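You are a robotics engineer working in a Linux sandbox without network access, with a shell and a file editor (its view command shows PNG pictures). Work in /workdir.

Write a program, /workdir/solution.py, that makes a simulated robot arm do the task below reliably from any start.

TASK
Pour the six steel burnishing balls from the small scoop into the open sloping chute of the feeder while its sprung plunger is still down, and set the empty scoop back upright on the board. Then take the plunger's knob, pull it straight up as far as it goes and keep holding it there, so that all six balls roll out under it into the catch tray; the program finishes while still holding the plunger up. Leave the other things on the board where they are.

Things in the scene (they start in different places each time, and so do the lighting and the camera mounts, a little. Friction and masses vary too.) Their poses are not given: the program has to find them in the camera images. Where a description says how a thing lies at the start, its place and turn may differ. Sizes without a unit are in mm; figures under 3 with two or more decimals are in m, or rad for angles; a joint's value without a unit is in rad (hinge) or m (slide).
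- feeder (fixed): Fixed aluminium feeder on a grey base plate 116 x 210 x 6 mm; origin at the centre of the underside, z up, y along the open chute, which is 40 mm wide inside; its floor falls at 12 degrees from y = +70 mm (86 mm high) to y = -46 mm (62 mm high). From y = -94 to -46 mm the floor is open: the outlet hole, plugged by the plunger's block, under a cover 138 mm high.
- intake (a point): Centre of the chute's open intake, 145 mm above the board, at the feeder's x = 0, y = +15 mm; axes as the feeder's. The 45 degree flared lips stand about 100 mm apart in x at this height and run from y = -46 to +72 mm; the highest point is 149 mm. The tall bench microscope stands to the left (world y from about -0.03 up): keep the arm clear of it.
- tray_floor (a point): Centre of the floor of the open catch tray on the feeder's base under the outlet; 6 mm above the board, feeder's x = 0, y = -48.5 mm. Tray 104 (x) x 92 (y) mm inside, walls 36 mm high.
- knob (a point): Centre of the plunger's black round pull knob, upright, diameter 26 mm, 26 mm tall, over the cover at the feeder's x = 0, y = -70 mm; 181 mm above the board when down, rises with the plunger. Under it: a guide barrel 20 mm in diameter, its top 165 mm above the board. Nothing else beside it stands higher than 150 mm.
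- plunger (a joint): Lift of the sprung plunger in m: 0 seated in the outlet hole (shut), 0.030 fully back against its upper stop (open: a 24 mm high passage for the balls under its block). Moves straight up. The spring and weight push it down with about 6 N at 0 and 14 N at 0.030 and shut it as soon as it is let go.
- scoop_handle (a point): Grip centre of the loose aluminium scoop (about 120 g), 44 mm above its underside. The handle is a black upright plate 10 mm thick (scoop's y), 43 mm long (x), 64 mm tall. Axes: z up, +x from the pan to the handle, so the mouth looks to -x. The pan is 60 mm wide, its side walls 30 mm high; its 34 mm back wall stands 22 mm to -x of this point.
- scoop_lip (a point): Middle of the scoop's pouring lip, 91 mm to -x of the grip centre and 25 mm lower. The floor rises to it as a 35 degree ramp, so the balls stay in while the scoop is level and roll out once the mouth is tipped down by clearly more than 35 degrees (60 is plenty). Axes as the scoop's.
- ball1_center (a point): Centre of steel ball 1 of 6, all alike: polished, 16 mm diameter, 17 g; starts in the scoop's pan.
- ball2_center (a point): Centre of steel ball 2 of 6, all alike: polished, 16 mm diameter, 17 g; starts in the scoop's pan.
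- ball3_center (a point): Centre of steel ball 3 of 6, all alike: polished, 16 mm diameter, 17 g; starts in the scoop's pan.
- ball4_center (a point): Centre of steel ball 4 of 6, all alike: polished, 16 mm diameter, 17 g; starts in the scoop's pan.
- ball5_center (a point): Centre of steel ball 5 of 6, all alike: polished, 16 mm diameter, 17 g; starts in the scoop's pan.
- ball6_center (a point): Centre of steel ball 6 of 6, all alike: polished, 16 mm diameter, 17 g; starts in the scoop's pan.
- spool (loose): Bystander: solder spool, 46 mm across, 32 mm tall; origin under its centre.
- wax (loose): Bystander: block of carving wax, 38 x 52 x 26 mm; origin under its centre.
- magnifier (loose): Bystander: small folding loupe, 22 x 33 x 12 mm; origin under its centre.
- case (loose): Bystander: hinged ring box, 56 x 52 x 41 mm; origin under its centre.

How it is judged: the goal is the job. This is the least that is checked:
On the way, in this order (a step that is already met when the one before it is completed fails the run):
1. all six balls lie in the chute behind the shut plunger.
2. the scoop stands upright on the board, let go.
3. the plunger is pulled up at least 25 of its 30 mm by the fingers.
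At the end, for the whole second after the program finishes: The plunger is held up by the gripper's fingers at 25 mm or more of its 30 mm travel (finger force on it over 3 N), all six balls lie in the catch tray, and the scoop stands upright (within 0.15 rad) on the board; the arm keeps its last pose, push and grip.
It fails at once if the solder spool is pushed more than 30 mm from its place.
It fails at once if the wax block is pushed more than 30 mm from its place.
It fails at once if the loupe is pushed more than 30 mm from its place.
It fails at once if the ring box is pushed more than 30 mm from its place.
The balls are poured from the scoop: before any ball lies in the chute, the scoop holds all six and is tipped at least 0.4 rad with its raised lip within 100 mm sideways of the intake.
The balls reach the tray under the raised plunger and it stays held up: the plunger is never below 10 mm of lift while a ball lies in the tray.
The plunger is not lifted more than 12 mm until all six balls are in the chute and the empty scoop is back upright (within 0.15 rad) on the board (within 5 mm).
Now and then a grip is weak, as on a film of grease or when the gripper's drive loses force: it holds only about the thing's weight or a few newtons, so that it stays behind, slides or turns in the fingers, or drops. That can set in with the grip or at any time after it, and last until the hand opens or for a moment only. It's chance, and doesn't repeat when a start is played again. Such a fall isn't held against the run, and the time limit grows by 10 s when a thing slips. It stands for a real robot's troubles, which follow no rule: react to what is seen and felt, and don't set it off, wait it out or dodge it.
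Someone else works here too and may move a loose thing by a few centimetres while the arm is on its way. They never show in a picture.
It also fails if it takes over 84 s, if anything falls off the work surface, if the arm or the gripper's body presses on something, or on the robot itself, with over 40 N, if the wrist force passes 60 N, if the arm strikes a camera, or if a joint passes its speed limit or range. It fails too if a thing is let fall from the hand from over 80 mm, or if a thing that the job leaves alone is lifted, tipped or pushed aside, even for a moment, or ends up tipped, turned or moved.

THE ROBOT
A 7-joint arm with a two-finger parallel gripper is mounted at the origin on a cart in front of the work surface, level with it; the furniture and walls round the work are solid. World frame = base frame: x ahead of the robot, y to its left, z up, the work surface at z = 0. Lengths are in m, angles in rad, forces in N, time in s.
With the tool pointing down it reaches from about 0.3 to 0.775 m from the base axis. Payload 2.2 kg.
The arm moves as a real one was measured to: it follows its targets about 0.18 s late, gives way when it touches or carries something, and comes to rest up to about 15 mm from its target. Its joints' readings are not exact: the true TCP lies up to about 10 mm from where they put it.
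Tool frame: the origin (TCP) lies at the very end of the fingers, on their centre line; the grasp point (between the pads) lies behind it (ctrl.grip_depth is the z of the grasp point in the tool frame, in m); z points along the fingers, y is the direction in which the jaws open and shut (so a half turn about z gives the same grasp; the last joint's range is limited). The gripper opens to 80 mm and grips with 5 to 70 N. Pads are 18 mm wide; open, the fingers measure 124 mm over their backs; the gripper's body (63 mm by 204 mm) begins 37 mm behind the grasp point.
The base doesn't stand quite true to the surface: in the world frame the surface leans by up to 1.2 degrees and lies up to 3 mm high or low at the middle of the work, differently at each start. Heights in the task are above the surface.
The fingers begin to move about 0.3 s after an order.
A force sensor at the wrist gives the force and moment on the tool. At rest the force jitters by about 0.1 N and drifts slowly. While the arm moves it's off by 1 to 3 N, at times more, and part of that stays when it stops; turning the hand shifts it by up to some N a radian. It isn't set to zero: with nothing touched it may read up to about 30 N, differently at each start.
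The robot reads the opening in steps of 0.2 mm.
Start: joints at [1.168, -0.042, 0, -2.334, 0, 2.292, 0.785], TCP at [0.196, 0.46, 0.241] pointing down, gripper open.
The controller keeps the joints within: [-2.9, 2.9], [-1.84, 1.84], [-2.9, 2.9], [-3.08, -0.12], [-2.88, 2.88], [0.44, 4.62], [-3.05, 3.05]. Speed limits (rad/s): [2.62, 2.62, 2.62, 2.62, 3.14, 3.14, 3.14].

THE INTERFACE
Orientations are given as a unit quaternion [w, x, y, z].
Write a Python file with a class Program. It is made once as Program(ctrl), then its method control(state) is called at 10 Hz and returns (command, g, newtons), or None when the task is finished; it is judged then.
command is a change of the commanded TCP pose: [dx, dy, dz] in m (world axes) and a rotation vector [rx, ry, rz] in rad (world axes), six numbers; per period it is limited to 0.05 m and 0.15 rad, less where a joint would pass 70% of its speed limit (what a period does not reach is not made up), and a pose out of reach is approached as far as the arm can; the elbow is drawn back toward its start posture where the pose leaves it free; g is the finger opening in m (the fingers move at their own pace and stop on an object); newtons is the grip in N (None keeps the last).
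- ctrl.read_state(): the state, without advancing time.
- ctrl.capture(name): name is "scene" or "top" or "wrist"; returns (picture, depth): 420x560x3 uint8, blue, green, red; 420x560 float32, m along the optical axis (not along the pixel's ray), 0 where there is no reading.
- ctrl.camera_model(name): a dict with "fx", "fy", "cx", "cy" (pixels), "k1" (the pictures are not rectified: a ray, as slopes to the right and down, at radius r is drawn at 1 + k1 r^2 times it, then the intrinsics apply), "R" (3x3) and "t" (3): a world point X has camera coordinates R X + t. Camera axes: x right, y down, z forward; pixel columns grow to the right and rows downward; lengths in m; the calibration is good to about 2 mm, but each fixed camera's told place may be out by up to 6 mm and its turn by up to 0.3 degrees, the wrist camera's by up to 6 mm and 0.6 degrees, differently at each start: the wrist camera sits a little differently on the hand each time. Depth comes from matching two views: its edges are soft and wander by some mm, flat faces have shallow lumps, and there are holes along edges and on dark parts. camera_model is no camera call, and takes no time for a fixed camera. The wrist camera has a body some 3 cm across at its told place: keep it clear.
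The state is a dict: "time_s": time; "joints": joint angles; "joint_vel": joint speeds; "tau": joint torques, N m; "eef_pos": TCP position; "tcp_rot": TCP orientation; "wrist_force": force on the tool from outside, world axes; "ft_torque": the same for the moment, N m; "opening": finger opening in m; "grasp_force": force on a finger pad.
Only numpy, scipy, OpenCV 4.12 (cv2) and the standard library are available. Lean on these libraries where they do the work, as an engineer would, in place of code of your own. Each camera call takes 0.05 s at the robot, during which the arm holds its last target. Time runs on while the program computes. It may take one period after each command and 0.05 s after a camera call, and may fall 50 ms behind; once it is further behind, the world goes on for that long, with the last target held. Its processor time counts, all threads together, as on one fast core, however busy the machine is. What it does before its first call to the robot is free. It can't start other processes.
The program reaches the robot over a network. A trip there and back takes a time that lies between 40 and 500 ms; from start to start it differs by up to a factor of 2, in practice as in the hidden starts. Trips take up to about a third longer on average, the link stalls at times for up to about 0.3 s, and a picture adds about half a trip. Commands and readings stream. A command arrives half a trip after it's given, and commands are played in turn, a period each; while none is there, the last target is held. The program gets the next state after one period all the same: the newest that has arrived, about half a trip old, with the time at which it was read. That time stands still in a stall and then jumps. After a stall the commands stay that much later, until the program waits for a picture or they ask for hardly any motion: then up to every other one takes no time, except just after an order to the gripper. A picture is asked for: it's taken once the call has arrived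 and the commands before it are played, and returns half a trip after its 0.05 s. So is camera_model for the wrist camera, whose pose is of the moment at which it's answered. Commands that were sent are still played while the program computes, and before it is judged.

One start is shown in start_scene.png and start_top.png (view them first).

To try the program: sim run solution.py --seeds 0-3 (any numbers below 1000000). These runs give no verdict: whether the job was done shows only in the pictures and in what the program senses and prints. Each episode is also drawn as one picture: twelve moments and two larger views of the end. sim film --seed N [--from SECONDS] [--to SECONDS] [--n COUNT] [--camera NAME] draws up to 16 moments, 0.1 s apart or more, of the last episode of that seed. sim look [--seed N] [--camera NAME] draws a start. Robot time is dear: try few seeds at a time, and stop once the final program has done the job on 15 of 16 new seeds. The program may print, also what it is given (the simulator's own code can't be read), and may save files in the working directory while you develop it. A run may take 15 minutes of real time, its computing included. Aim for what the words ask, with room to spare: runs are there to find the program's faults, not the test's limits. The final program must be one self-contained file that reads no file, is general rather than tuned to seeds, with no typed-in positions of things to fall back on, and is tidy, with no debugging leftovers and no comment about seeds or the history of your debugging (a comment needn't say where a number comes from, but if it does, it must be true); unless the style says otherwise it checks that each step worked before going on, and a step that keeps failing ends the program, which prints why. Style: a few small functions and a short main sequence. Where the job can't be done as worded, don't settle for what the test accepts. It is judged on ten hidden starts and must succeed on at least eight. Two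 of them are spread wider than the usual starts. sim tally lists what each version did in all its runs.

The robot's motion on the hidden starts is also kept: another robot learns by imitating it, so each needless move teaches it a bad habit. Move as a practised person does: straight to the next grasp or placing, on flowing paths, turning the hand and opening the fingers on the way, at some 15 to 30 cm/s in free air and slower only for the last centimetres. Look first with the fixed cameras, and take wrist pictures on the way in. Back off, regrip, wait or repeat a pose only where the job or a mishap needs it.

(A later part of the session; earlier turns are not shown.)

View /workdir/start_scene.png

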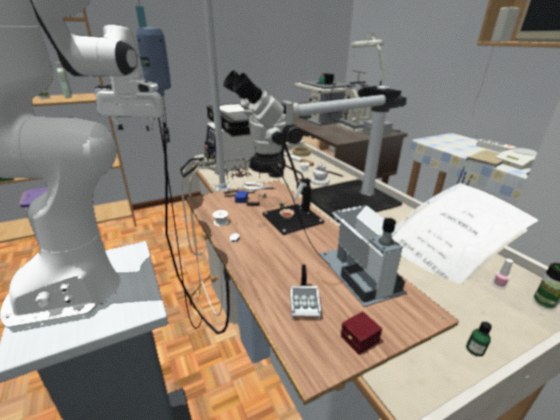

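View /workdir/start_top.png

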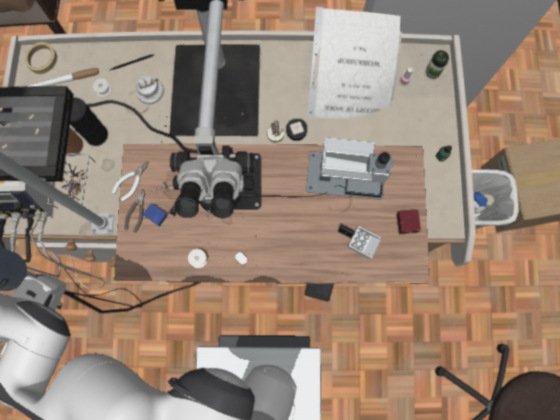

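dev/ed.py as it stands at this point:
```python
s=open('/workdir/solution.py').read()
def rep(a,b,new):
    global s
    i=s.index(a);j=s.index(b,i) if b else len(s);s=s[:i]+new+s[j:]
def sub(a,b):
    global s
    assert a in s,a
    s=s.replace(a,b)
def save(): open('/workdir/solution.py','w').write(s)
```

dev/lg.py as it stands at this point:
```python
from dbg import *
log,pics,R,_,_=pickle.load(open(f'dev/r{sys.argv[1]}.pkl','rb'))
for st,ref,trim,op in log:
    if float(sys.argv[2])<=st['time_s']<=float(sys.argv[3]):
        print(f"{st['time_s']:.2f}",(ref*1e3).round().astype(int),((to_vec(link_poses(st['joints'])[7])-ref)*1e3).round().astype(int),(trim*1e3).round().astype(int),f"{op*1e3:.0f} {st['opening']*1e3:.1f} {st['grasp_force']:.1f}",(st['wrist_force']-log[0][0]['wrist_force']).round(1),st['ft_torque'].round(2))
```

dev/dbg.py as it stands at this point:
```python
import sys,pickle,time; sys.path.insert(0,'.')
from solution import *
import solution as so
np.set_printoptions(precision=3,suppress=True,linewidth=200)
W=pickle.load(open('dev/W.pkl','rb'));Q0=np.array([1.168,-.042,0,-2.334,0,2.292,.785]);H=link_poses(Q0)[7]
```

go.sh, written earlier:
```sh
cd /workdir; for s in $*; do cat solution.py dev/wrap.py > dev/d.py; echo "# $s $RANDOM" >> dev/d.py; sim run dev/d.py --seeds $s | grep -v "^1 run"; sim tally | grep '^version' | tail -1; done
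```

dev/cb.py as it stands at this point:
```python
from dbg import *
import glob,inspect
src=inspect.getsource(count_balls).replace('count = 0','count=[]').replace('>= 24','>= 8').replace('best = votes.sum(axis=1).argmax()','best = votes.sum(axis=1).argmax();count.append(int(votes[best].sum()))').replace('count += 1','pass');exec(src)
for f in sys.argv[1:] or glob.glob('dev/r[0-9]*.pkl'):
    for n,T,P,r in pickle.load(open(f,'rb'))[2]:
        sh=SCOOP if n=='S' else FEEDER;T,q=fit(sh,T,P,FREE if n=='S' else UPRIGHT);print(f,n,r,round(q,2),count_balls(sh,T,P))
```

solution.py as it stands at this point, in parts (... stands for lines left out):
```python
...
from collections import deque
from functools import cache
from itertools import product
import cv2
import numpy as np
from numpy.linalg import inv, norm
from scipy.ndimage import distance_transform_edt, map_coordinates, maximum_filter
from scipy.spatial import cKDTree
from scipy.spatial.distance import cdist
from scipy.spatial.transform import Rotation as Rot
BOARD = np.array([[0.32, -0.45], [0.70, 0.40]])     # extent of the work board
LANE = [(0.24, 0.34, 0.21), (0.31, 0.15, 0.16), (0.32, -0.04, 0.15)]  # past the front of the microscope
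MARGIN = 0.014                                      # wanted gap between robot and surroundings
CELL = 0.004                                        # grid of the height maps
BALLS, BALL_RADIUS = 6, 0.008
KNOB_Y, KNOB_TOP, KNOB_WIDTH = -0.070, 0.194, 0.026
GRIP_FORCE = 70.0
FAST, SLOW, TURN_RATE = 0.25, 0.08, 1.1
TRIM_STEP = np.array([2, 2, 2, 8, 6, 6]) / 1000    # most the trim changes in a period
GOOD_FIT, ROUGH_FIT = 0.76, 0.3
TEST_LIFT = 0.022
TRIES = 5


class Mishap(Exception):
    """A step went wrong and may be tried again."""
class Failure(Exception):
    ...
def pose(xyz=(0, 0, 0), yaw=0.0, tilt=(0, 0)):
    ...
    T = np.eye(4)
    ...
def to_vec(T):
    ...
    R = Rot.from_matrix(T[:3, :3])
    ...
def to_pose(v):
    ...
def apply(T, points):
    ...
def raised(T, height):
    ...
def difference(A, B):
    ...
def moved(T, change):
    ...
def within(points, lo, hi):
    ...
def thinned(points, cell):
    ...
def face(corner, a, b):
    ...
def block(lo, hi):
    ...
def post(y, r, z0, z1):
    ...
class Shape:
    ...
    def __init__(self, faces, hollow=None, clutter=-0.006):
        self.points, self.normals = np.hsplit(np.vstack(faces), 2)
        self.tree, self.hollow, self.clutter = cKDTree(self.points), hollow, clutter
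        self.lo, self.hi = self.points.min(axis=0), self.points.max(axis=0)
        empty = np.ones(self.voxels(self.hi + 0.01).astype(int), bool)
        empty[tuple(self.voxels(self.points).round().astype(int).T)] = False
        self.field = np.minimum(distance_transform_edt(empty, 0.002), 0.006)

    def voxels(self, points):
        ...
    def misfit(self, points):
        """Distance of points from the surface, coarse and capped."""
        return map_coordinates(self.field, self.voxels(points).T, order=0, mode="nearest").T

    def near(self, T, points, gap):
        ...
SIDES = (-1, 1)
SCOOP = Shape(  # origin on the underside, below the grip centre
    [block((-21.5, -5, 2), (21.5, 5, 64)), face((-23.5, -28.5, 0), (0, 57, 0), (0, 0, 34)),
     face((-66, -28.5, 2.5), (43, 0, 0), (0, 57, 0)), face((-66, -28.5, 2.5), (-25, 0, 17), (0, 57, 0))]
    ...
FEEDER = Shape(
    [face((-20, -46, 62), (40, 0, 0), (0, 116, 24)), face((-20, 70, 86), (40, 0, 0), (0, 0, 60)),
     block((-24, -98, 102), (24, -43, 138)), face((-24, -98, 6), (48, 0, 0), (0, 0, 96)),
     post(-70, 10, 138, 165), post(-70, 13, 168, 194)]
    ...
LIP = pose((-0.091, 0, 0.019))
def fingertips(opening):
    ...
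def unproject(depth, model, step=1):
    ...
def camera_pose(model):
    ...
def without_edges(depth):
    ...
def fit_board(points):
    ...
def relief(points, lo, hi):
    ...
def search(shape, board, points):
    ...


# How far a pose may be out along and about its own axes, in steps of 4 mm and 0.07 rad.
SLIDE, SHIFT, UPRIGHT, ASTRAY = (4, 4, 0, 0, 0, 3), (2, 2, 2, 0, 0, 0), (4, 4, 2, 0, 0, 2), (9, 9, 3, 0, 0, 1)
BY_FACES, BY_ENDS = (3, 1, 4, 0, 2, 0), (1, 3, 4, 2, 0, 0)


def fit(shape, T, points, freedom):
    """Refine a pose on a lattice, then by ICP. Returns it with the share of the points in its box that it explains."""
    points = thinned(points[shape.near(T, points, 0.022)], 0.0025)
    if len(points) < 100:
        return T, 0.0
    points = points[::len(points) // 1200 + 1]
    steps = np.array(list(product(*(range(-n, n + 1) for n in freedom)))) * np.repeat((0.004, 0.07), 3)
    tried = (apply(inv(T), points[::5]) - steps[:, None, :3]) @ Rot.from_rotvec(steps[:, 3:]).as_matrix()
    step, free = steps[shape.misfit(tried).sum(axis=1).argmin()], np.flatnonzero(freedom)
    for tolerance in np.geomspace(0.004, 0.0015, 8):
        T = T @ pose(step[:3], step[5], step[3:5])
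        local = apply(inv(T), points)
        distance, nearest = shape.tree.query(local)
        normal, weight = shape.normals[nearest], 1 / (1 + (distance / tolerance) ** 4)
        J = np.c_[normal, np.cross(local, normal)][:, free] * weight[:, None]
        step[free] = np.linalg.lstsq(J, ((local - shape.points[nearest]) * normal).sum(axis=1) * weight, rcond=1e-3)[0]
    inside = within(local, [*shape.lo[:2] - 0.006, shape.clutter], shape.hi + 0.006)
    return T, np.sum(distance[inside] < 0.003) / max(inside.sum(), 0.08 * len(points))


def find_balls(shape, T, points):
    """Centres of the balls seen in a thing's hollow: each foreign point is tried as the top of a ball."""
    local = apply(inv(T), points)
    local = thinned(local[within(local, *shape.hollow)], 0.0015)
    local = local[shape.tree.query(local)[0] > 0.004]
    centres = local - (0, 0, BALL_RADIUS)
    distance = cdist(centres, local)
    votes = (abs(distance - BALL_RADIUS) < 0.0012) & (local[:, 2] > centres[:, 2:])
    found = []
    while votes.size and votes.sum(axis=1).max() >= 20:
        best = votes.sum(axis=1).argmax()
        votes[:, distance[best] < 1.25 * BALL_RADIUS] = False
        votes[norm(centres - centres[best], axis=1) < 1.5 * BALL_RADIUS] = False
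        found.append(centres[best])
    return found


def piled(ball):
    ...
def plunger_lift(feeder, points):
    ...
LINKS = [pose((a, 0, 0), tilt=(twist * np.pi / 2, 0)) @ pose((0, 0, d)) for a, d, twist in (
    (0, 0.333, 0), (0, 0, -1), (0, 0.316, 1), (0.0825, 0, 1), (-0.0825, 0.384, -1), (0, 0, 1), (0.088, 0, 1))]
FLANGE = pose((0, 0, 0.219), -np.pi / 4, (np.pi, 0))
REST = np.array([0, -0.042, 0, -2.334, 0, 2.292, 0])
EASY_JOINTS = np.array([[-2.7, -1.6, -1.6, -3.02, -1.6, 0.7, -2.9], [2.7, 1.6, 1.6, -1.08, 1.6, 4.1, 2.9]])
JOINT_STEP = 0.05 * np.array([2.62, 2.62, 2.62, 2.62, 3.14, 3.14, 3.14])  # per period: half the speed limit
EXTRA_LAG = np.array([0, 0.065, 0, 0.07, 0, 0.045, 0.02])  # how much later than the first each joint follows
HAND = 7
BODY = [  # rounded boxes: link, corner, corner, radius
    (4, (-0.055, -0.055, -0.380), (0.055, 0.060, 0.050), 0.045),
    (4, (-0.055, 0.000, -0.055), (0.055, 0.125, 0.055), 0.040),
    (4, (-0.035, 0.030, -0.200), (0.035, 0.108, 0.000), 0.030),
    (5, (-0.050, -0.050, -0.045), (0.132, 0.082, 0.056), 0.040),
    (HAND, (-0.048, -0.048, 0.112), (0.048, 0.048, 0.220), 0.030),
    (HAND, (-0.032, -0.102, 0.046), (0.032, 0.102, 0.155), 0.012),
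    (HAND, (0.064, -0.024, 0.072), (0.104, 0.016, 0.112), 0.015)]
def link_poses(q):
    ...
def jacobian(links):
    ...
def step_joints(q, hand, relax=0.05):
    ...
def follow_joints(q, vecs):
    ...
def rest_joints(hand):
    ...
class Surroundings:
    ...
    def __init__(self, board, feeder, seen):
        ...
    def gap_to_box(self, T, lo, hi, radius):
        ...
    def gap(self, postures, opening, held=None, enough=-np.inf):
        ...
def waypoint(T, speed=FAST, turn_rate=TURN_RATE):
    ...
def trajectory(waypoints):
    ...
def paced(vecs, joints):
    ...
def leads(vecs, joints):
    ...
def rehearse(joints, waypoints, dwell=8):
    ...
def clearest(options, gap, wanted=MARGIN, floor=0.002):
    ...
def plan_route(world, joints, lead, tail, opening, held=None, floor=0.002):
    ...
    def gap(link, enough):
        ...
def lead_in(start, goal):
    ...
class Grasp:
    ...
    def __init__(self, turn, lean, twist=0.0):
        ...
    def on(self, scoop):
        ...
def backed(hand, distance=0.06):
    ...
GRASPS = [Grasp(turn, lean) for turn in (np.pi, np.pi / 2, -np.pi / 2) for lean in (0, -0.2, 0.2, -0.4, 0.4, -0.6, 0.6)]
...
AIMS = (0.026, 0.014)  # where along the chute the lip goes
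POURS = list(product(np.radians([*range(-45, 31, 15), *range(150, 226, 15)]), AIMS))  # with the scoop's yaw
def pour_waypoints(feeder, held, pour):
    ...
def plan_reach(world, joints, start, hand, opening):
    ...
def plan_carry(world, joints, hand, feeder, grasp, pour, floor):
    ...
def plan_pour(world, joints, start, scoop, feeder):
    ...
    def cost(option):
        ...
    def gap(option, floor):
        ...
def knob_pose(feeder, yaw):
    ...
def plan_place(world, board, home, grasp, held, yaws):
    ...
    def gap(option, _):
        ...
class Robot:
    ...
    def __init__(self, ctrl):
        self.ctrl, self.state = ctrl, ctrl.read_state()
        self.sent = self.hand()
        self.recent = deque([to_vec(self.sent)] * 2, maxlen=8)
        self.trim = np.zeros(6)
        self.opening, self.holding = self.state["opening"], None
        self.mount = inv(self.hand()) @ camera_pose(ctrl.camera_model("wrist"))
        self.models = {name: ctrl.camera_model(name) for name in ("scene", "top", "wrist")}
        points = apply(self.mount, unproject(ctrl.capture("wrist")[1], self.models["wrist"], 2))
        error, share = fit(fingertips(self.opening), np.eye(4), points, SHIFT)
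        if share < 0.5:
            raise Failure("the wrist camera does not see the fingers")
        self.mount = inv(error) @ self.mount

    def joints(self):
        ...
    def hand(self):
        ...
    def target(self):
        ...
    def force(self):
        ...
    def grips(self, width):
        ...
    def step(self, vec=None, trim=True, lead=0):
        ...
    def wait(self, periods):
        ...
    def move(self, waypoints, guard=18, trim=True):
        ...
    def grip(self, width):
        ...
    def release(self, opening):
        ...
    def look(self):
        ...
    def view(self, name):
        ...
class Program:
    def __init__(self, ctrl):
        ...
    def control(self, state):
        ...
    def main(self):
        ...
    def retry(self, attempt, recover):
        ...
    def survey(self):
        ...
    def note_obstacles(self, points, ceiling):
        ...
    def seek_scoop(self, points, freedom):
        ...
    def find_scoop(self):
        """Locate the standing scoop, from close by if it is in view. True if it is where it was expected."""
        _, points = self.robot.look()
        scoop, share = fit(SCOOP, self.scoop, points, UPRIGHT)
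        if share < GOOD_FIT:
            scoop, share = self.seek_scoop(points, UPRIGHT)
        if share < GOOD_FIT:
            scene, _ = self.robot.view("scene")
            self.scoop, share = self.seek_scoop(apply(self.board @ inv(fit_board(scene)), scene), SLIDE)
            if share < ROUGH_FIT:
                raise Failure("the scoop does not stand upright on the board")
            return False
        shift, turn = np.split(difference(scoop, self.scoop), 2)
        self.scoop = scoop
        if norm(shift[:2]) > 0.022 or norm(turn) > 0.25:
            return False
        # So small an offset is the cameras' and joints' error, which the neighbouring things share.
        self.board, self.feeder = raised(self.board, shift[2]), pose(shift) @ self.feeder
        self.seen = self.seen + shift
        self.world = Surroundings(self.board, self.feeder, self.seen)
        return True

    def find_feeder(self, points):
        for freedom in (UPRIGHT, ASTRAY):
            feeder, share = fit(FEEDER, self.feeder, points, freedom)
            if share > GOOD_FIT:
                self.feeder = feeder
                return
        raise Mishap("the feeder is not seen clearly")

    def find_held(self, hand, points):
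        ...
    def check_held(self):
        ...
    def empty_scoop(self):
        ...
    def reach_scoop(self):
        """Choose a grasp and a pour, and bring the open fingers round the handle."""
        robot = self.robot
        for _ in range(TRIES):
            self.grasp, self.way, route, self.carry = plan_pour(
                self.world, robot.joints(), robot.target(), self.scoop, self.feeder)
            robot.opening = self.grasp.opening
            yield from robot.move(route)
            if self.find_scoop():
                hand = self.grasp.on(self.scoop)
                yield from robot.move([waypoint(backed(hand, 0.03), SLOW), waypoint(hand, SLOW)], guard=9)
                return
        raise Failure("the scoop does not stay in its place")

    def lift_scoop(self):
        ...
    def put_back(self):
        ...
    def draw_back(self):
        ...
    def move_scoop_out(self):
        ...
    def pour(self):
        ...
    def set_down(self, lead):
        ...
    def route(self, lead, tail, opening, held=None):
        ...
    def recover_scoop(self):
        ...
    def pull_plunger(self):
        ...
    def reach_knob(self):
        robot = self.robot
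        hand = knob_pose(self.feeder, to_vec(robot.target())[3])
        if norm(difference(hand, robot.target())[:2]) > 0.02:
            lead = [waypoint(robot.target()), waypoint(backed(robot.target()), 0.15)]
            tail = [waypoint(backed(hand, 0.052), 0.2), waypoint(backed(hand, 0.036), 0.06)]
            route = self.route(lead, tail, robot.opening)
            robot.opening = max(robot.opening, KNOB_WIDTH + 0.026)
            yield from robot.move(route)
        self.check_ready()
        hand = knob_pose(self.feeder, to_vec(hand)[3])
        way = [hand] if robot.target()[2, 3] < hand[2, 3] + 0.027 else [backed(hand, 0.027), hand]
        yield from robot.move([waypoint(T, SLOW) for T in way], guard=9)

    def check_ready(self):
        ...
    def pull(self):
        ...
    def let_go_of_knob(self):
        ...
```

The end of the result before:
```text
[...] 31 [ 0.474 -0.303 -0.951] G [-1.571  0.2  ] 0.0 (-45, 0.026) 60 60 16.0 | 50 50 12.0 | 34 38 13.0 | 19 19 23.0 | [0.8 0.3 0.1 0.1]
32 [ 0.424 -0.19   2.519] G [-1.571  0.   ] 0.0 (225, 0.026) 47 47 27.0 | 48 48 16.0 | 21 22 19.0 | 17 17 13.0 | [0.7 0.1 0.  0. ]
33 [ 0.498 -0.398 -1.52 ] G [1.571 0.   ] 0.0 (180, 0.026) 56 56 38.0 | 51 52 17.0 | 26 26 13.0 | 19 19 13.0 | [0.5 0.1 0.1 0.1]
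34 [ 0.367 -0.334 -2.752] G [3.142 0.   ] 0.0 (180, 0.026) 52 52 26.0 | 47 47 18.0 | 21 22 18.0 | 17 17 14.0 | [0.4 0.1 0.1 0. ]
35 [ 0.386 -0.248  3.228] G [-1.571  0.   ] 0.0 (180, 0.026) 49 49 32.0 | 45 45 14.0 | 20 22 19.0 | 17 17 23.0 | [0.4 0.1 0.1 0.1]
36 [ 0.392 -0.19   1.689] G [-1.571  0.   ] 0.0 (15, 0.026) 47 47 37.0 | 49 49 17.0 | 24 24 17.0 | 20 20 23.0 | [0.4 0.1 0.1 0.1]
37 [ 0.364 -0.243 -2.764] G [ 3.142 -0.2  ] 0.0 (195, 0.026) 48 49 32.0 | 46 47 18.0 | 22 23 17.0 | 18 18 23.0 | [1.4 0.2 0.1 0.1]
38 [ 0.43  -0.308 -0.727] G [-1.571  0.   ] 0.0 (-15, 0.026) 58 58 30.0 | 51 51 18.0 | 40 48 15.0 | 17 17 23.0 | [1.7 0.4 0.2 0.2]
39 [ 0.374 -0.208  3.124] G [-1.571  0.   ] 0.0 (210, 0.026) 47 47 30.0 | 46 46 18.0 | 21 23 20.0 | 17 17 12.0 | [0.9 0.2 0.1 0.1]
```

```bash
cd /workdir && export OMP_NUM_THREADS=1 OPENBLAS_NUM_THREADS=1 && cat > dev/e20.py <<'E'
from ed import *
rep("        shift, turn = np.split(difference(scoop, self.scoop), 2)","    def find_feeder",'''        shift, turn = np.split(difference(scoop, self.scoop), 2)
        self.scoop, self.board = scoop, raised(self.board, (inv(self.board) @ scoop)[2, 3])
        return norm(shift[:2]) < 0.022 and norm(turn) < 0.25

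    def shift_surroundings(self, shift):
        """A small offset of the scoop is the cameras' and joints' error, which the neighbouring things share."""
        self.feeder, self.seen = pose(shift) @ self.feeder, self.seen + shift
        self.world = Surroundings(self.board, self.feeder, self.seen)

''')
sub('''            yield from robot.move(route)
            if self.find_scoop():
''','''            yield from robot.move(route)
            expected = self.scoop
            if self.find_scoop():
                self.shift_surroundings(difference(self.scoop, expected)[:3])
''')
sub("GOOD_FIT, ROUGH_FIT = 0.76, 0.3","GOOD_FIT, FAIR_FIT, ROUGH_FIT = 0.76, 0.5, 0.3      # share of the points that a pose must explain")
sub("        if share < 0.5:\n","        if share < FAIR_FIT:\n")
sub("            if share < ROUGH_FIT:\n                raise Failure(\"the scoop does not","            if share < FAIR_FIT:\n                raise Failure(\"the scoop does not")
save()
E
(cd dev; python3 e20.py); cat > dev/inj.py <<'E'

_P2=Program
class Program(_P2):
    n=k=0
    def survey(s):
        super().survey();s.scoop=pose((.02,-.03,0))@s.scoop@pose(yaw=.3)
    def control(s,st):
        r=super().control(st)
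        if r is None:return r
        if s.poured and not s.drawn:
            s.n+=1
            if 6<=s.n<10:r=(r[0],r[1],5.)
        if s.drawn:
            s.k+=1
            if s.k==3:print('inject');
            if 1<=s.k<5:r=(r[0],r[1],5.)
        return r
E
cat solution.py dev/wrap.py dev/inj.py > dev/d.py; sim run dev/d.py --seeds 6,7; bash dev/go.sh 19; sim tally | tail -3
```

```text
seed 6: ran (38.46 s, 4.08 s of it while the program computed)
  peaks (forces smoothed over 0.04 s; joint_speed as a share of its limit): {'wrist_N': 20.04, 'joint_speed': 0.53}
  printed:
    0 __init__ fing 0.81 [ 1 -2  3  0  0  0]
    0.0 survey F 0.74 [-11   1   0   2  -1 155]
    0.0 survey S 0.69 [ -1  -3   0   1   0 117]
    6.9 find_scoop S 0.01 [ 20  -9  -3  -1   0 -55]
    6.9 seek_scoop S 1.00 [  -3   -4   -2   -1    0 -123]
    8.6 find_scoop S 0.81 [ 11   0  -1   1   0 122]
    At 11.6 s: the fingers closed to 0 mm with 1 N.
    11.8 find_held S 0.23 [  2   7 -15 -13  99   1]
    13.1 find_scoop S 0.39 [  -5   17    0   -1    0 -129]
    13.1 seek_scoop S 0.84 [ 2 -3  3  0  0 -1]
    15.9 find_scoop S 0.94 [  -7    3    0   -1    0 -115]
    18.6 find_held S 0.95 [  3   2  -7   9 -10   0]
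    20.6 find_held S 0.91 [ 0  0  0 -2  2  0]
    20.6 find_feeder F 0.94 [ 5 -8  2  0  0 21]
    23.0 find_held S 0.90 [ 0  0  0 -2  2  0]
       balls 0
    At 24.0 s: the grip gave way.
    24.1 find_held S 0.99 [-1  0  0  0  0  0]
    27.6 find_scoop S 0.97 [ -1  -3   0   0   0 -34]
    30.3 find_feeder F 0.91 [-1 -2  0  0  0  1]
       balls 6
    At 32.1 s: the grip gave way.
    inject
    33.2 find_feeder F 0.90 [0 1 0 0 0 3]
    37.0 find_feeder F 0.96 [ 1 -1  1  0  0  8]
       lift 0.03
       balls 0
    Done: the balls have left the chute and the plunger is held up.
    tag 4284 grasp [ 3.1 -0.2] (np.float64(3.9269908169872414), 0.026) F [ 0.617 -0.26 ]
seed 7: ran (30.96 s, 3.55 s of it while the program computed)
  peaks (forces smoothed over 0.04 s; joint_speed as a share of its limit): {'wrist_N': 26.88, 'joint_speed': 0.43}
  printed:
    0 __init__ fing 0.81 [1 2 0 0 0 0]
    0.0 survey F 0.70 [-13  -1   0  -1  -1  69]
    0.0 survey S 0.79 [-4  1  0  0  0 22]
    6.5 find_scoop S 0.50 [  -9  -32    4    3    5 -291]
    6.5 seek_scoop S 0.99 [ 2  1  5  0  0 24]
    8.4 find_scoop S 1.00 [ 1 -2  0  0  0 -3]
    10.8 find_held S 0.99 [  2   0  -5 -23  -5  -1]
    13.1 find_held S 1.00 [ 0  0  0  2 -1  1]
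    13.1 find_feeder F 0.90 [11 -3  7 -1 -1 71]
    15.6 find_held S 1.00 [0 0 0 0 0 0]
       balls 0
    At 16.5 s: the grip gave way.
    16.6 find_held S 1.00 [0 0 0 0 0 0]
    20.0 find_scoop S 1.00 [1 1 0 0 0 5]
    22.6 find_feeder F 0.88 [ -4  -3  -1   0   0 -20]
       balls 6
    At 24.5 s: the grip gave way.
    inject
    25.6 find_feeder F 0.88 [-1  1  1  0  0  1]
    29.6 find_feeder F 0.96 [ 1 -1  1  0  0 -1]
       lift 0.0306
       balls 0
    Done: the balls have left the chute and the plunger is held up.
    tag 2263 grasp [1.6 0. ] (np.float64(-0.2617993877991494), 0.026) F [ 0.591 -0.319]
seed 6 drawn, picture: /workdir/pics/film_70_6.png
seed 7 drawn, picture: /workdir/pics/film_70_7.png
2 run
seed 19: ran (42.48 s, 7.04 s of it while the program computed)
  peaks (forces smoothed over 0.04 s; joint_speed as a share of its limit): {'wrist_N': 20.04, 'joint_speed': 0.54}
  printed:
    0 __init__ fing 0.79 [-1  3 -1  0  0  0]
    0.0 survey F 0.73 [-11   0   0   0   0  42]
    0.0 survey S 0.75 [ -5  -2   0   0   0 -16]
    10.0 find_scoop S 1.00 [ 15  -4   5   0   0 -52]
    12.7 find_held S 1.00 [ -2  -2  -3   1 -12   0]
    At 13.6 s: the grip gave way.
    13.7 find_held S 1.00 [  5   0  -4   6 -67   0]
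    16.9 find_scoop S 0.99 [ -2   0   1   0   0 -35]
    18.5 find_scoop S 1.00 [ 0  0 -2  0  0  4]
    At 20.5 s: the grip gave way.
    20.7 find_held S 0.99 [  3  -2  -7   7 -35   0]
    22.0 find_scoop S 1.00 [ -1   0   0   0   0 -12]
    24.0 find_held S 1.00 [  2  -2  -4   9 -43   0]
    26.5 find_held S 1.00 [ 0  0  0  3 -2  1]
    26.5 find_feeder F 0.91 [3 1 3 0 0 1]
    29.0 find_held S 1.00 [-1  0  0 -2  1 -4]
       balls 0
    33.9 find_scoop S 1.00 [  6   5  -1   0   0 -35]
    36.6 find_feeder F 0.90 [-3 -4  0  0  0 -3]
       balls 6
    41.0 find_feeder F 0.95 [0 0 1 0 0 1]
       lift 0.0296
       balls 0
    Done: the balls have left the chute and the plunger is held up.
    tag 3399 grasp [1.6 0. ] (np.float64(-0.2617993877991494), 0.014) F [ 0.548 -0.21 ]
seed 19 drawn, picture: /workdir/pics/film_71_19.png
version 23, dev/d.py: 1 runs, on seeds 19; peak wrist force 20 N, highest fall 46 mm, largest shift of a thing to be left alone 0 mm
version 22, dev/d.py: 2 runs, on seeds 6-7; peak wrist force 27 N, highest fall 61 mm, largest shift of a thing to be left alone 0 mm
version 23, dev/d.py: 1 runs, on seeds 19; peak wrist force 20 N, highest fall 46 mm, largest shift of a thing to be left alone 0 mm
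The program as it stands hasn't run.
```

```bash
cd /workdir && export OMP_NUM_THREADS=1 OPENBLAS_NUM_THREADS=1 && cat dev/sp.py; python3 dev/sp.py 4284; python3 dev/lg.py 4284 8 13.3 | cut -c1-130
```

View /workdir/dev/A.png

```text
import pickle,sys,cv2,numpy as np
I=[]
for t in sys.argv[1:]:
  log,pics,R,_,_=pickle.load(open(f'dev/r{t}.pkl','rb'))
  for n,(im,dep),st in pics[3:]:
    if n!='wrist':continue
    a=cv2.resize(im,None,fx=.7,fy=.7,interpolation=cv2.INTER_AREA);cv2.putText(a,f"{t} {st['time_s']:.1f}",(5,20),0,.7,(255,0,0),2);I.append(a)
while len(I)%5:I.append(I[0]*0)
cv2.imwrite('dev/A.png',np.vstack([np.hstack(I[k:k+5]) for k in range(0,len(I),5)]))
8.07 [ 442 -178   98  -18    3   11] [  6 -15   5 131   8 -84] [  4  -2   1   6   0 -12] 71 71.0 0.0 [ 1.5 -2.4  0.5] [ 0.18  0.19
8.18 [ 442 -178   94  -18    3   11] [  5  -8   8  85   7 -54] [  4  -2   2   5  -1 -11] 71 71.0 0.0 [ 1.5 -1.7  0.2] [ 0.22  0.19
8.27 [ 442 -178   92  -18    3   11] [  4  -4   8  53   5 -37] [ 3 -2  3  1 -2 -8] 71 71.0 0.0 [ 1.5 -1.4 -0.1] [ 0.25  0.15 -0.28
8.38 [ 442 -178   92  -18    3   11] [  3  -2   7  31   3 -29] [ 3 -2  4 -1 -2 -5] 71 71.0 0.0 [ 1.2 -2.2  0.3] [ 0.19  0.12 -0.28
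8.47 [ 442 -178   91   -8    4   11] [  2  -1   7  11   2 -25] [ 2 -2  4 -3 -2 -1] 71 71.0 0.0 [ 1.2 -1.8  0.3] [ 0.2   0.12 -0.28
8.72 [ 445 -178   87   16    4   11] [ -1  -1   9 -24  -1 -17] [ 2 -2  4 -5 -2  2] 71 71.0 0.0 [ 1.3 -2.1  0.1] [ 0.19  0.11 -0.28
8.82 [ 448 -178   82   51    4   11] [ -5  -1  14 -58  -1 -16] [ 2 -2  4 -7 -2  5] 71 71.0 0.0 [ 1.3 -2.1  0.3] [ 0.18  0.1  -0.29
8.93 [ 451 -178   75   82    5   10] [ -8  -1  20 -84  -2 -14] [  1  -2   4 -10  -2   8] 71 71.0 0.0 [ 1.1 -2.1  0.4] [ 0.19  0.1 
9.03 [ 452 -178   67   99    5   10] [ -9   0  26 -91  -2  -9] [  1  -2   3 -12  -2   9] 71 71.0 0.0 [ 1.3 -1.9  0.7] [ 0.19  0.1 
9.12 [ 453 -178   59  103    5   10] [ -8   2  30 -83  -2  -2] [  1  -2   3 -13  -2  10] 71 71.0 0.0 [ 1.2 -1.8  0.6] [ 0.2   0.08
9.22 [ 452 -178   53  103    5   10] [ -7   3  30 -65  -1   4] [  1  -3   3 -13  -2   9] 71 71.0 0.0 [ 1.6 -2.4  0.7] [ 0.2   0.05
9.32 [ 452 -178   48  103    5   10] [ -6   3  27 -51  -2   9] [  2  -3   4 -10  -2   7] 71 71.0 0.0 [ 2.  -1.8  0.2] [ 0.21  0.04
9.41 [ 452 -178   46  103    5   10] [ -5   3  22 -44  -3  13] [ 3 -4  4 -5 -1  5] 71 71.0 0.0 [ 1.9 -1.7 -0.1] [ 0.21  0.04 -0.28
9.52 [ 452 -178   46  103    5   10] [ -6   2  14 -40  -5  16] [ 4 -4  4  3  0  2] 71 71.0 0.0 [ 1.1 -2.  -0.3] [ 0.2   0.06 -0.28
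9.62 [ 452 -178   46  103    5   10] [ -5   1   8 -36  -5  16] [ 5 -4  4  9  1 -1] 0 71.0 0.0 [ 1.1 -1.9 -0.3] [ 0.2   0.07 -0.29]
9.72 [ 452 -178   46  103    5   10] [ -4   1   6 -32  -4  14] [ 6 -5  4 15  1 -3] 0 71.0 0.0 [ 1.  -1.7 -0.3] [ 0.2   0.06 -0.29]
9.81 [ 452 -178   46  103    5   10] [ -3   1   6 -28  -2  11] [ 6 -5  4 20  2 -5] 0 71.0 0.0 [ 1.3 -1.9  0.1] [ 0.2   0.05 -0.29]
9.93 [ 452 -178   46  103    5   10] [ -1   0   6 -22   2   6] [ 6 -5  4 24  1 -6] 0 71.0 0.0 [ 0.9 -1.6  0.2] [ 0.21  0.06 -0.29]
10.03 [ 452 -178   46  103    5   10] [  0   0   6 -17   3   2] [ 6 -5  4 24  1 -6] 0 69.8 0.0 [ 1.3 -1.8  0.1] [ 0.2   0.06 -0.28
10.12 [ 452 -178   46  103    5   10] [  1   0   6 -12   4   0] [ 6 -5  4 24  1 -6] 0 61.7 0.0 [ 1.2 -1.6  0.4] [ 0.2   0.07 -0.29
10.22 [ 452 -178   46  103    5   10] [ 1  0  6 -8  4 -1] [ 6 -5  4 24  1 -6] 0 52.0 0.9 [ 1.2 -0.6  0.9] [ 0.51  0.06 -0.3 ]
10.32 [ 452 -178   46  103    5   10] [ 1  0  6 -4  5 -1] [ 6 -5  4 24  1 -6] 0 42.9 7.7 [ 0.5 -2.4  1.4] [-0.    0.21 -0.27]
10.41 [ 452 -178   46  103    5   10] [ 2  0  6 -1  5 -2] [ 6 -5  4 24  1 -6] 0 37.6 0.1 [ 1.5 -1.9  0.4] [ 0.13 -0.02 -0.25]
10.48 [ 452 -178   46  103    5   10] [ 2  0  6  2  5 -2] [ 6 -5  4 24  1 -6] 0 27.0 0.5 [ 1.1 -1.   1. ] [ 0.34  0.1  -0.29]
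10.62 [ 452 -178   46  103    5   10] [ 2  0  6  6  6 -3] [ 6 -5  4 24  1 -6] 0 13.0 3.3 [ 1.1 -1.1  2.2] [ 0.33  0.12 -0.26]
10.72 [ 452 -178   46  103    5   10] [ 3  0  6  9  5 -4] [ 6 -5  4 24  1 -6] 0 3.3 34.7 [ 1.5 -1.7 -0.1] [ 0.16 -0.03 -0.3 ]
10.82 [ 452 -178   46  103    5   10] [ 2 -1  6 10  5 -4] [ 6 -5  4 24  1 -6] 0 0.6 6.9 [ 1.5 -1.4  1.1] [ 0.28  0.02 -0.28]
10.93 [ 452 -178   46  103    5   10] [ 3 -1  6 13  5 -4] [ 6 -5  4 24  1 -6] 0 0.4 7.1 [ 0.5 -0.9  3.1] [ 0.35  0.24 -0.29]
11.03 [ 452 -178   46  103    5   10] [ 3 -1  6 15  6 -4] [ 6 -5  4 24  1 -6] 0 0.4 4.3 [ 0.8 -1.1  2.3] [ 0.3   0.16 -0.28]
11.12 [ 452 -178   46  103    5   10] [ 3 -1  6 18  6 -5] [ 6 -5  4 24  1 -6] 0 0.4 2.8 [ 1.2 -1.1  2.1] [ 0.35  0.09 -0.29]
11.22 [ 452 -178   46  103    5   10] [ 3 -1  6 20  6 -5] [ 6 -5  4 24  1 -6] 0 0.4 1.8 [ 1.4 -1.   1.8] [ 0.36  0.06 -0.27]
11.32 [ 452 -178   46  103    5   10] [ 3 -1  6 23  6 -5] [ 6 -5  4 24  1 -6] 0 0.4 1.3 [ 1.5 -1.1  1.6] [ 0.33  0.04 -0.28]
11.43 [ 452 -178   46  103    5   10] [ 3 -1  6 25  7 -5] [ 6 -5  4 24  1 -6] 0 0.4 0.9 [ 1.3 -1.   1.6] [ 0.35  0.03 -0.28]
11.52 [ 452 -178   46  103    5   10] [ 3 -1  6 27  7 -5] [ 6 -5  4 24  1 -6] 0 0.4 0.7 [ 1.7 -0.9  1.5] [ 0.36  0.01 -0.28]
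11.62 [ 452 -178   46  103    5   10] [ 3 -1  6 29  7 -5] [ 6 -5  4 24  1 -6] 71 0.4 0.6 [ 1.7 -1.   1.2] [ 0.33  0.   -0.28]
11.93 [ 452 -178   46  103    5   10] [ 3 -1  6 32  7 -5] [ 6 -5  4 24  1 -6] 71 0.4 0.4 [ 1.7 -1.3  1.1] [ 0.33  0.01 -0.27]
12.03 [ 452 -178   46  103    5   10] [ 3 -1  6 32  8 -5] [ 6 -5  4 24  1 -6] 71 0.4 0.4 [ 1.5 -1.1  0.9] [ 0.3  -0.   -0.28]
12.13 [ 452 -178   46  103    5   10] [ 3 -1  6 32  7 -5] [ 6 -5  4 24  1 -6] 71 0.4 0.4 [ 1.7 -1.2  0.9] [ 0.3  -0.   -0.28]
12.22 [ 452 -178   46  103    5   10] [ 3 -1  5 32  7 -5] [ 6 -5  4 24  1 -6] 71 1.6 0.0 [ 1.1 -1.5  0.2] [ 0.21  0.09 -0.27]
12.22 [ 452 -178   46  103    5   10] [ 3 -1  5 32  7 -5] [ 6 -5  4 24  1 -6] 71 1.6 0.0 [ 1.1 -1.5  0.2] [ 0.21  0.09 -0.27]
12.43 [ 452 -178   46  103    5   10] [ 2 -3  5 32  7 -4] [ 6 -5  4 24  1 -6] 71 19.4 0.0 [ 1.2 -1.7  0.3] [ 0.18  0.08 -0.27]
12.53 [ 452 -178   46  103    5   10] [ 2 -3  5 31  7 -4] [ 6 -5  4 24  1 -6] 71 30.3 0.0 [ 1.2 -1.8  0.3] [ 0.19  0.09 -0.27]
12.63 [ 452 -178   46  103    5   10] [ 2 -3  5 31  7 -4] [ 6 -5  4 24  1 -6] 71 40.4 0.0 [ 1.4 -1.9  0.4] [ 0.18  0.08 -0.26]
12.73 [ 452 -178   46  103    5   10] [ 2 -3  5 32  7 -4] [ 6 -5  4 24  1 -6] 71 50.2 0.0 [ 1.2 -1.8  0.1] [ 0.19  0.08 -0.26]
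12.83 [ 452 -178   49  103    5   10] [ 2 -3  2 32  7 -4] [ 6 -4  4 18  0 -6] 71 60.3 0.0 [ 1.3 -1.7  0.1] [ 0.18  0.07 -0.26]
```

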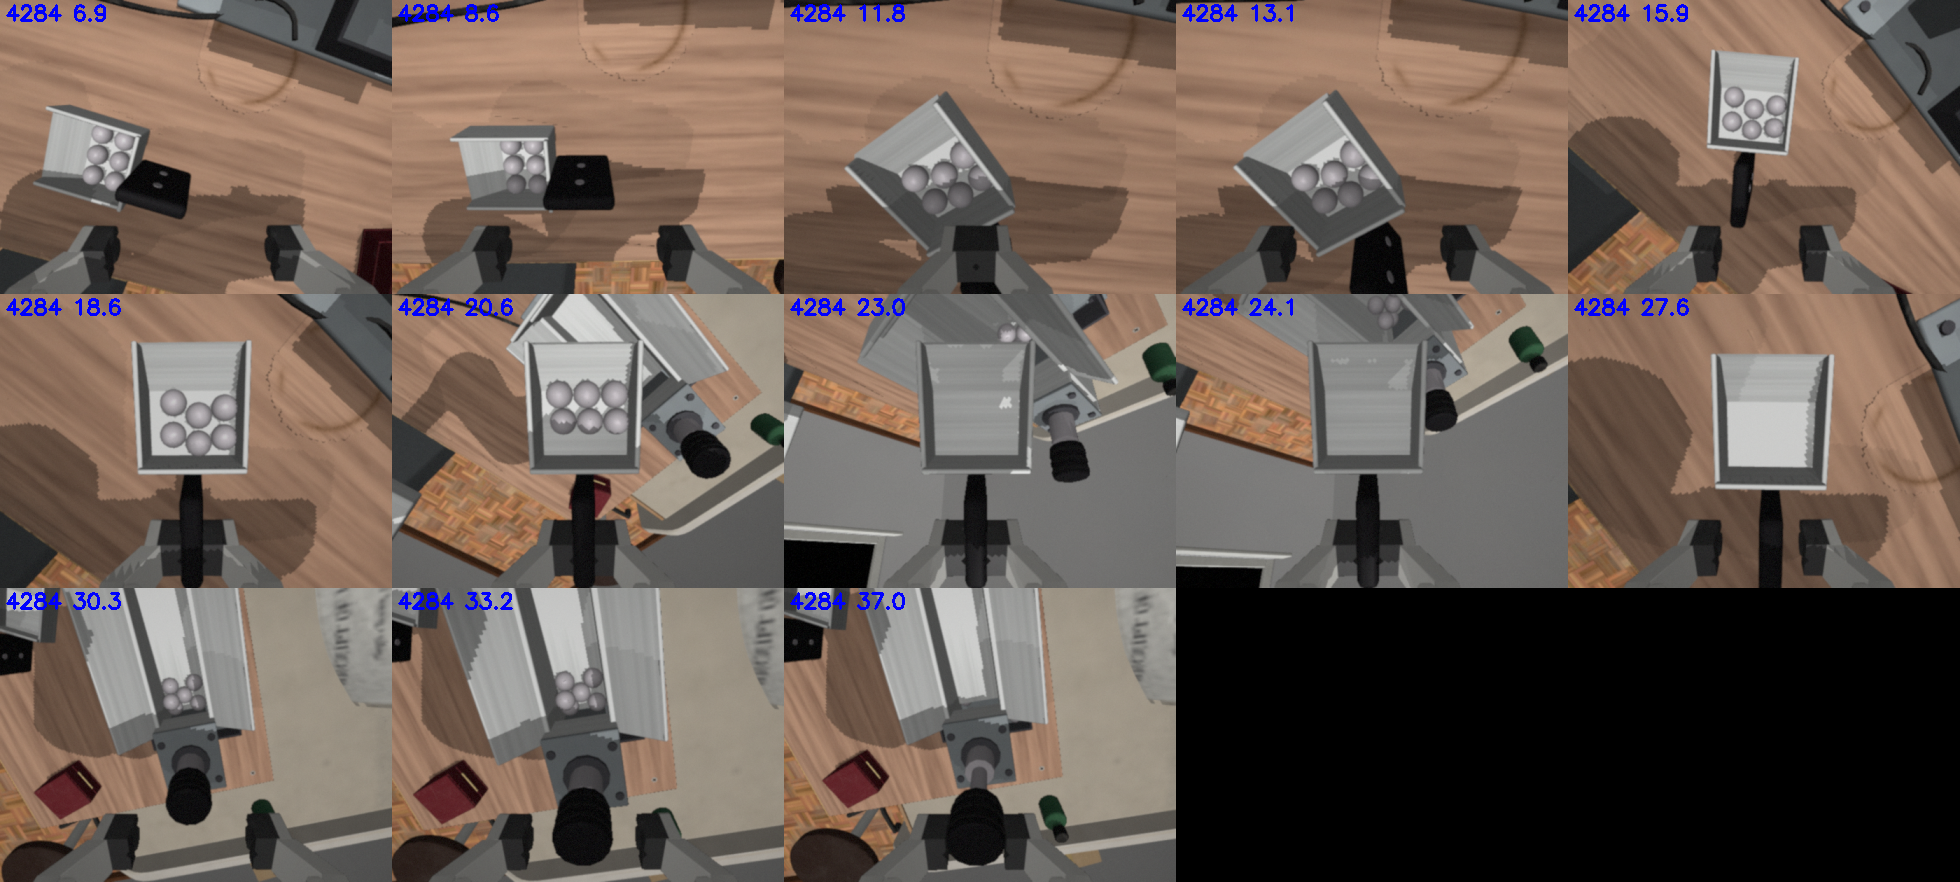

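```bash
cd /workdir && export OMP_NUM_THREADS=1 OPENBLAS_NUM_THREADS=1 && cat > dev/icp2.py <<'E'
from dbg import *
import glob
rng=np.random.default_rng(0);tot=[]
for f in sorted(glob.glob('dev/r[0-9]*.pkl')):
    log,pics,R,models,mount=pickle.load(open(f,'rb'))
    sc=apply(camera_pose(models['scene']),unproject(pics[1][1][1],models['scene']));B=fit_board(sc)
    for k,(n,(im,dep),st) in enumerate(pics):
        if k<3 or n!='wrist' or st['grasp_force']>.1 or st['eef_pos'][2]>.13:continue
        hand=link_poses(st['joints'])[7]
        P=apply(mount,unproject(without_edges(dep),models['wrist'],2));y=st['opening']/2;P=apply(hand,P[~within(np.c_[P[:,0],abs(P[:,1]),P[:,2]],(-.016,y-.007,-.004),(.016,y+.03,.06))])
        S=search(SCOOP,B,P[P[:,2]<.075]);t=time.process_time()
        T0,q0=max((fit(SCOOP,S@pose(rng.uniform(-1,1,3)*.005),P,UPRIGHT) for _ in range(4)),key=lambda r:r[1]);t=(time.process_time()-t)/4;o=[]
        for j in range(14):
            T,q=fit(SCOOP,T0@pose(rng.uniform(-1,1,3)*(.012,.012,.007),rng.uniform(-.15,.15)),P,UPRIGHT);e=difference(T,T0);o.append((q,norm(e[:3])*1e3,abs(e[5])*1e3))
        o=np.array(o);bad=o[:,1]>3.5;tot+=list(bad)
        if bad.any() or q0<.9:print(f,round(st['time_s'],1),round(q0,2),o[:,0].min().round(2),bad.sum(),o[bad][:2].ravel(),round(t,3))
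print(sum(tot),len(tot))
E
python3 dev/icp2.py; cat > dev/e21.py <<'E'
from ed import *
sub("np.minimum(distance_transform_edt(empty, 0.002), 0.006)","np.clip(distance_transform_edt(empty, 0.002), 0.002, 0.006)")
sub("coarse and capped.","coarse and clipped at both ends.")
rep("def fit(shape","def find_balls",'''def icp(shape, T, points, free):
    """Point-to-plane ICP. Returns the pose with the share of the points in the shape's box that it explains."""
    step = np.zeros(6)
    for tolerance in np.geomspace(0.004, 0.0015, 7):
        local = apply(inv(T), points)
        distance, nearest = shape.tree.query(local)
        normal, weight = shape.normals[nearest], 1 / (1 + (distance / tolerance) ** 4)
        J = np.c_[normal, np.cross(local, normal)][:, free] * weight[:, None]
        error = ((local - shape.points[nearest]) * normal).sum(axis=1) * weight
        step[free] = np.linalg.lstsq(J, error, rcond=1e-3)[0]
        T = T @ pose(step[:3], step[5], step[3:5])
    inside = within(local, [*shape.lo[:2] - 0.012, shape.clutter], shape.hi + 0.012)
    return T, np.sum(distance[inside] < 0.003) / max(inside.sum(), 0.08 * len(points))


def fit(shape, T, points, freedom):
    """(Pose, share) of a thing near T: the best that ICP reaches from the three likeliest spots of a lattice."""
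    points = thinned(points[shape.near(T, points, 0.022)], 0.0025)
    if len(points) < 100:
        return T, 0.0
    points = points[::len(points) // 1000 + 1]
    nodes = np.array(list(product(*(range(-n, n + 1) for n in freedom))))
    steps = nodes * np.repeat((0.004, 0.07), 3)
    tried = (apply(inv(T), points[::4]) - steps[:, None, :3]) @ Rot.from_rotvec(steps[:, 3:]).as_matrix()
    misfit, results = shape.misfit(tried).sum(axis=1), []
    for _ in range(3):
        best = misfit.argmin()
        start = T @ pose(steps[best, :3], steps[best, 5], steps[best, 3:5])
        results.append(icp(shape, start, points, np.flatnonzero(freedom)))
        misfit[abs(nodes - nodes[best]).max(axis=1) <= 1] = np.inf
    return max(results, key=lambda result: round(result[1], 2))


''')
save()
E
(cd dev; python3 e21.py); python3 dev/icp2.py
```

```text
dev/r10655.pkl 5.0 0.97 0.27 1 [ 0.267 26.264 27.238] 0.069
dev/r1899.pkl 9.8 1.0 0.7 2 [ 0.702 10.017 34.888  0.938  4.132  3.812] 0.064
dev/r1902.pkl 6.1 1.0 0.72 4 [  0.724   9.826 108.351   0.739   9.743  36.575] 0.059
dev/r1902.pkl 18.3 1.0 0.72 1 [  0.719   9.556 119.484] 0.061
dev/r1969.pkl 17.0 0.92 0.86 4 [ 0.912  3.519 20.506  0.886  3.882 23.81 ] 0.054
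dev/r1969.pkl 19.6 0.81 0.74 0 [] 0.056
dev/r2263.pkl 6.5 1.0 0.81 1 [  0.806   9.202 128.347] 0.043
dev/r2263.pkl 8.4 0.99 0.78 2 [  0.921   5.372   0.833   0.781   9.78  119.32 ] 0.069
dev/r2688.pkl 5.4 0.99 0.82 1 [  0.819   9.706 127.582] 0.065
dev/r2688.pkl 9.5 0.99 0.82 1 [  0.824   9.749 118.184] 0.064
dev/r2688.pkl 20.4 0.99 0.8 1 [  0.797   9.647 119.933] 0.053
dev/r3232.pkl 6.2 1.0 0.05 2 [  0.052  27.421  30.704   0.346  10.708 186.753] 0.056
dev/r3232.pkl 17.9 1.0 0.71 4 [ 0.754  9.879 23.053  0.712  9.855  7.198] 0.072
dev/r3399.pkl 10.0 1.0 0.74 3 [  0.983   3.787   0.355   0.74    9.494 127.844] 0.068
dev/r3399.pkl 16.9 0.82 0.65 14 [ 0.856 12.326 44.673  0.752  8.188 35.165] 0.057
dev/r3399.pkl 18.5 0.99 0.79 3 [  0.823   9.476 130.541   0.787   9.502 130.66 ] 0.063
dev/r3399.pkl 22.0 1.0 0.78 2 [  0.781   9.591 119.346   0.785   9.508 126.498] 0.069
dev/r3399.pkl 33.9 1.0 0.83 1 [  0.825   9.607 119.249] 0.069
dev/r4284.pkl 6.9 0.99 0.79 1 [  0.792   9.183 125.372] 0.059
dev/r4284.pkl 8.6 1.0 0.8 3 [  0.827   9.456 124.297   0.796   9.592 122.13 ] 0.058
dev/r4521.pkl 9.5 1.0 0.82 1 [  0.824   9.746 123.568] 0.056
dev/r4616.pkl 5.8 0.99 0.15 1 [ 0.155 17.52  73.612] 0.061
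dev/r4616.pkl 17.4 0.99 0.73 3 [ 0.733  9.814 44.64   0.759  9.823 27.552] 0.043
dev/r5228.pkl 15.8 1.0 0.79 1 [  0.789   9.278 115.454] 0.052
dev/r6334.pkl 16.5 1.0 0.8 5 [ 0.817  3.598 29.353  0.809  3.537 26.154] 0.071
62 672
dev/r1969.pkl 17.0 0.95 0.85 7 [ 0.89   4.277 38.875  0.885  4.395 40.838] 0.088
dev/r1969.pkl 23.9 0.96 0.83 3 [ 0.827  3.792 15.357  0.935  3.856 41.169] 0.079
dev/r1969.pkl 34.4 0.98 0.84 1 [ 0.844  3.918 26.765] 0.076
dev/r3232.pkl 6.2 1.0 0.69 1 [  0.685   9.    134.717] 0.098
dev/r3232.pkl 17.9 1.0 0.64 2 [ 0.638 10.007 58.041  0.701 10.075 20.716] 0.086
dev/r3399.pkl 16.9 0.85 0.7 4 [ 0.758 10.077  3.443  0.772  3.882 40.959] 0.085
dev/r4238.pkl 5.6 0.95 0.85 7 [ 0.878  4.304 55.059  0.902  3.907 48.052] 0.092
dev/r4284.pkl 15.9 0.99 0.9 3 [ 0.911  3.923 43.646  0.944  3.569 39.502] 0.084
dev/r6334.pkl 5.6 1.0 0.98 2 [ 0.98   3.623 50.862  0.98   3.509 45.962] 0.107
30 672
```

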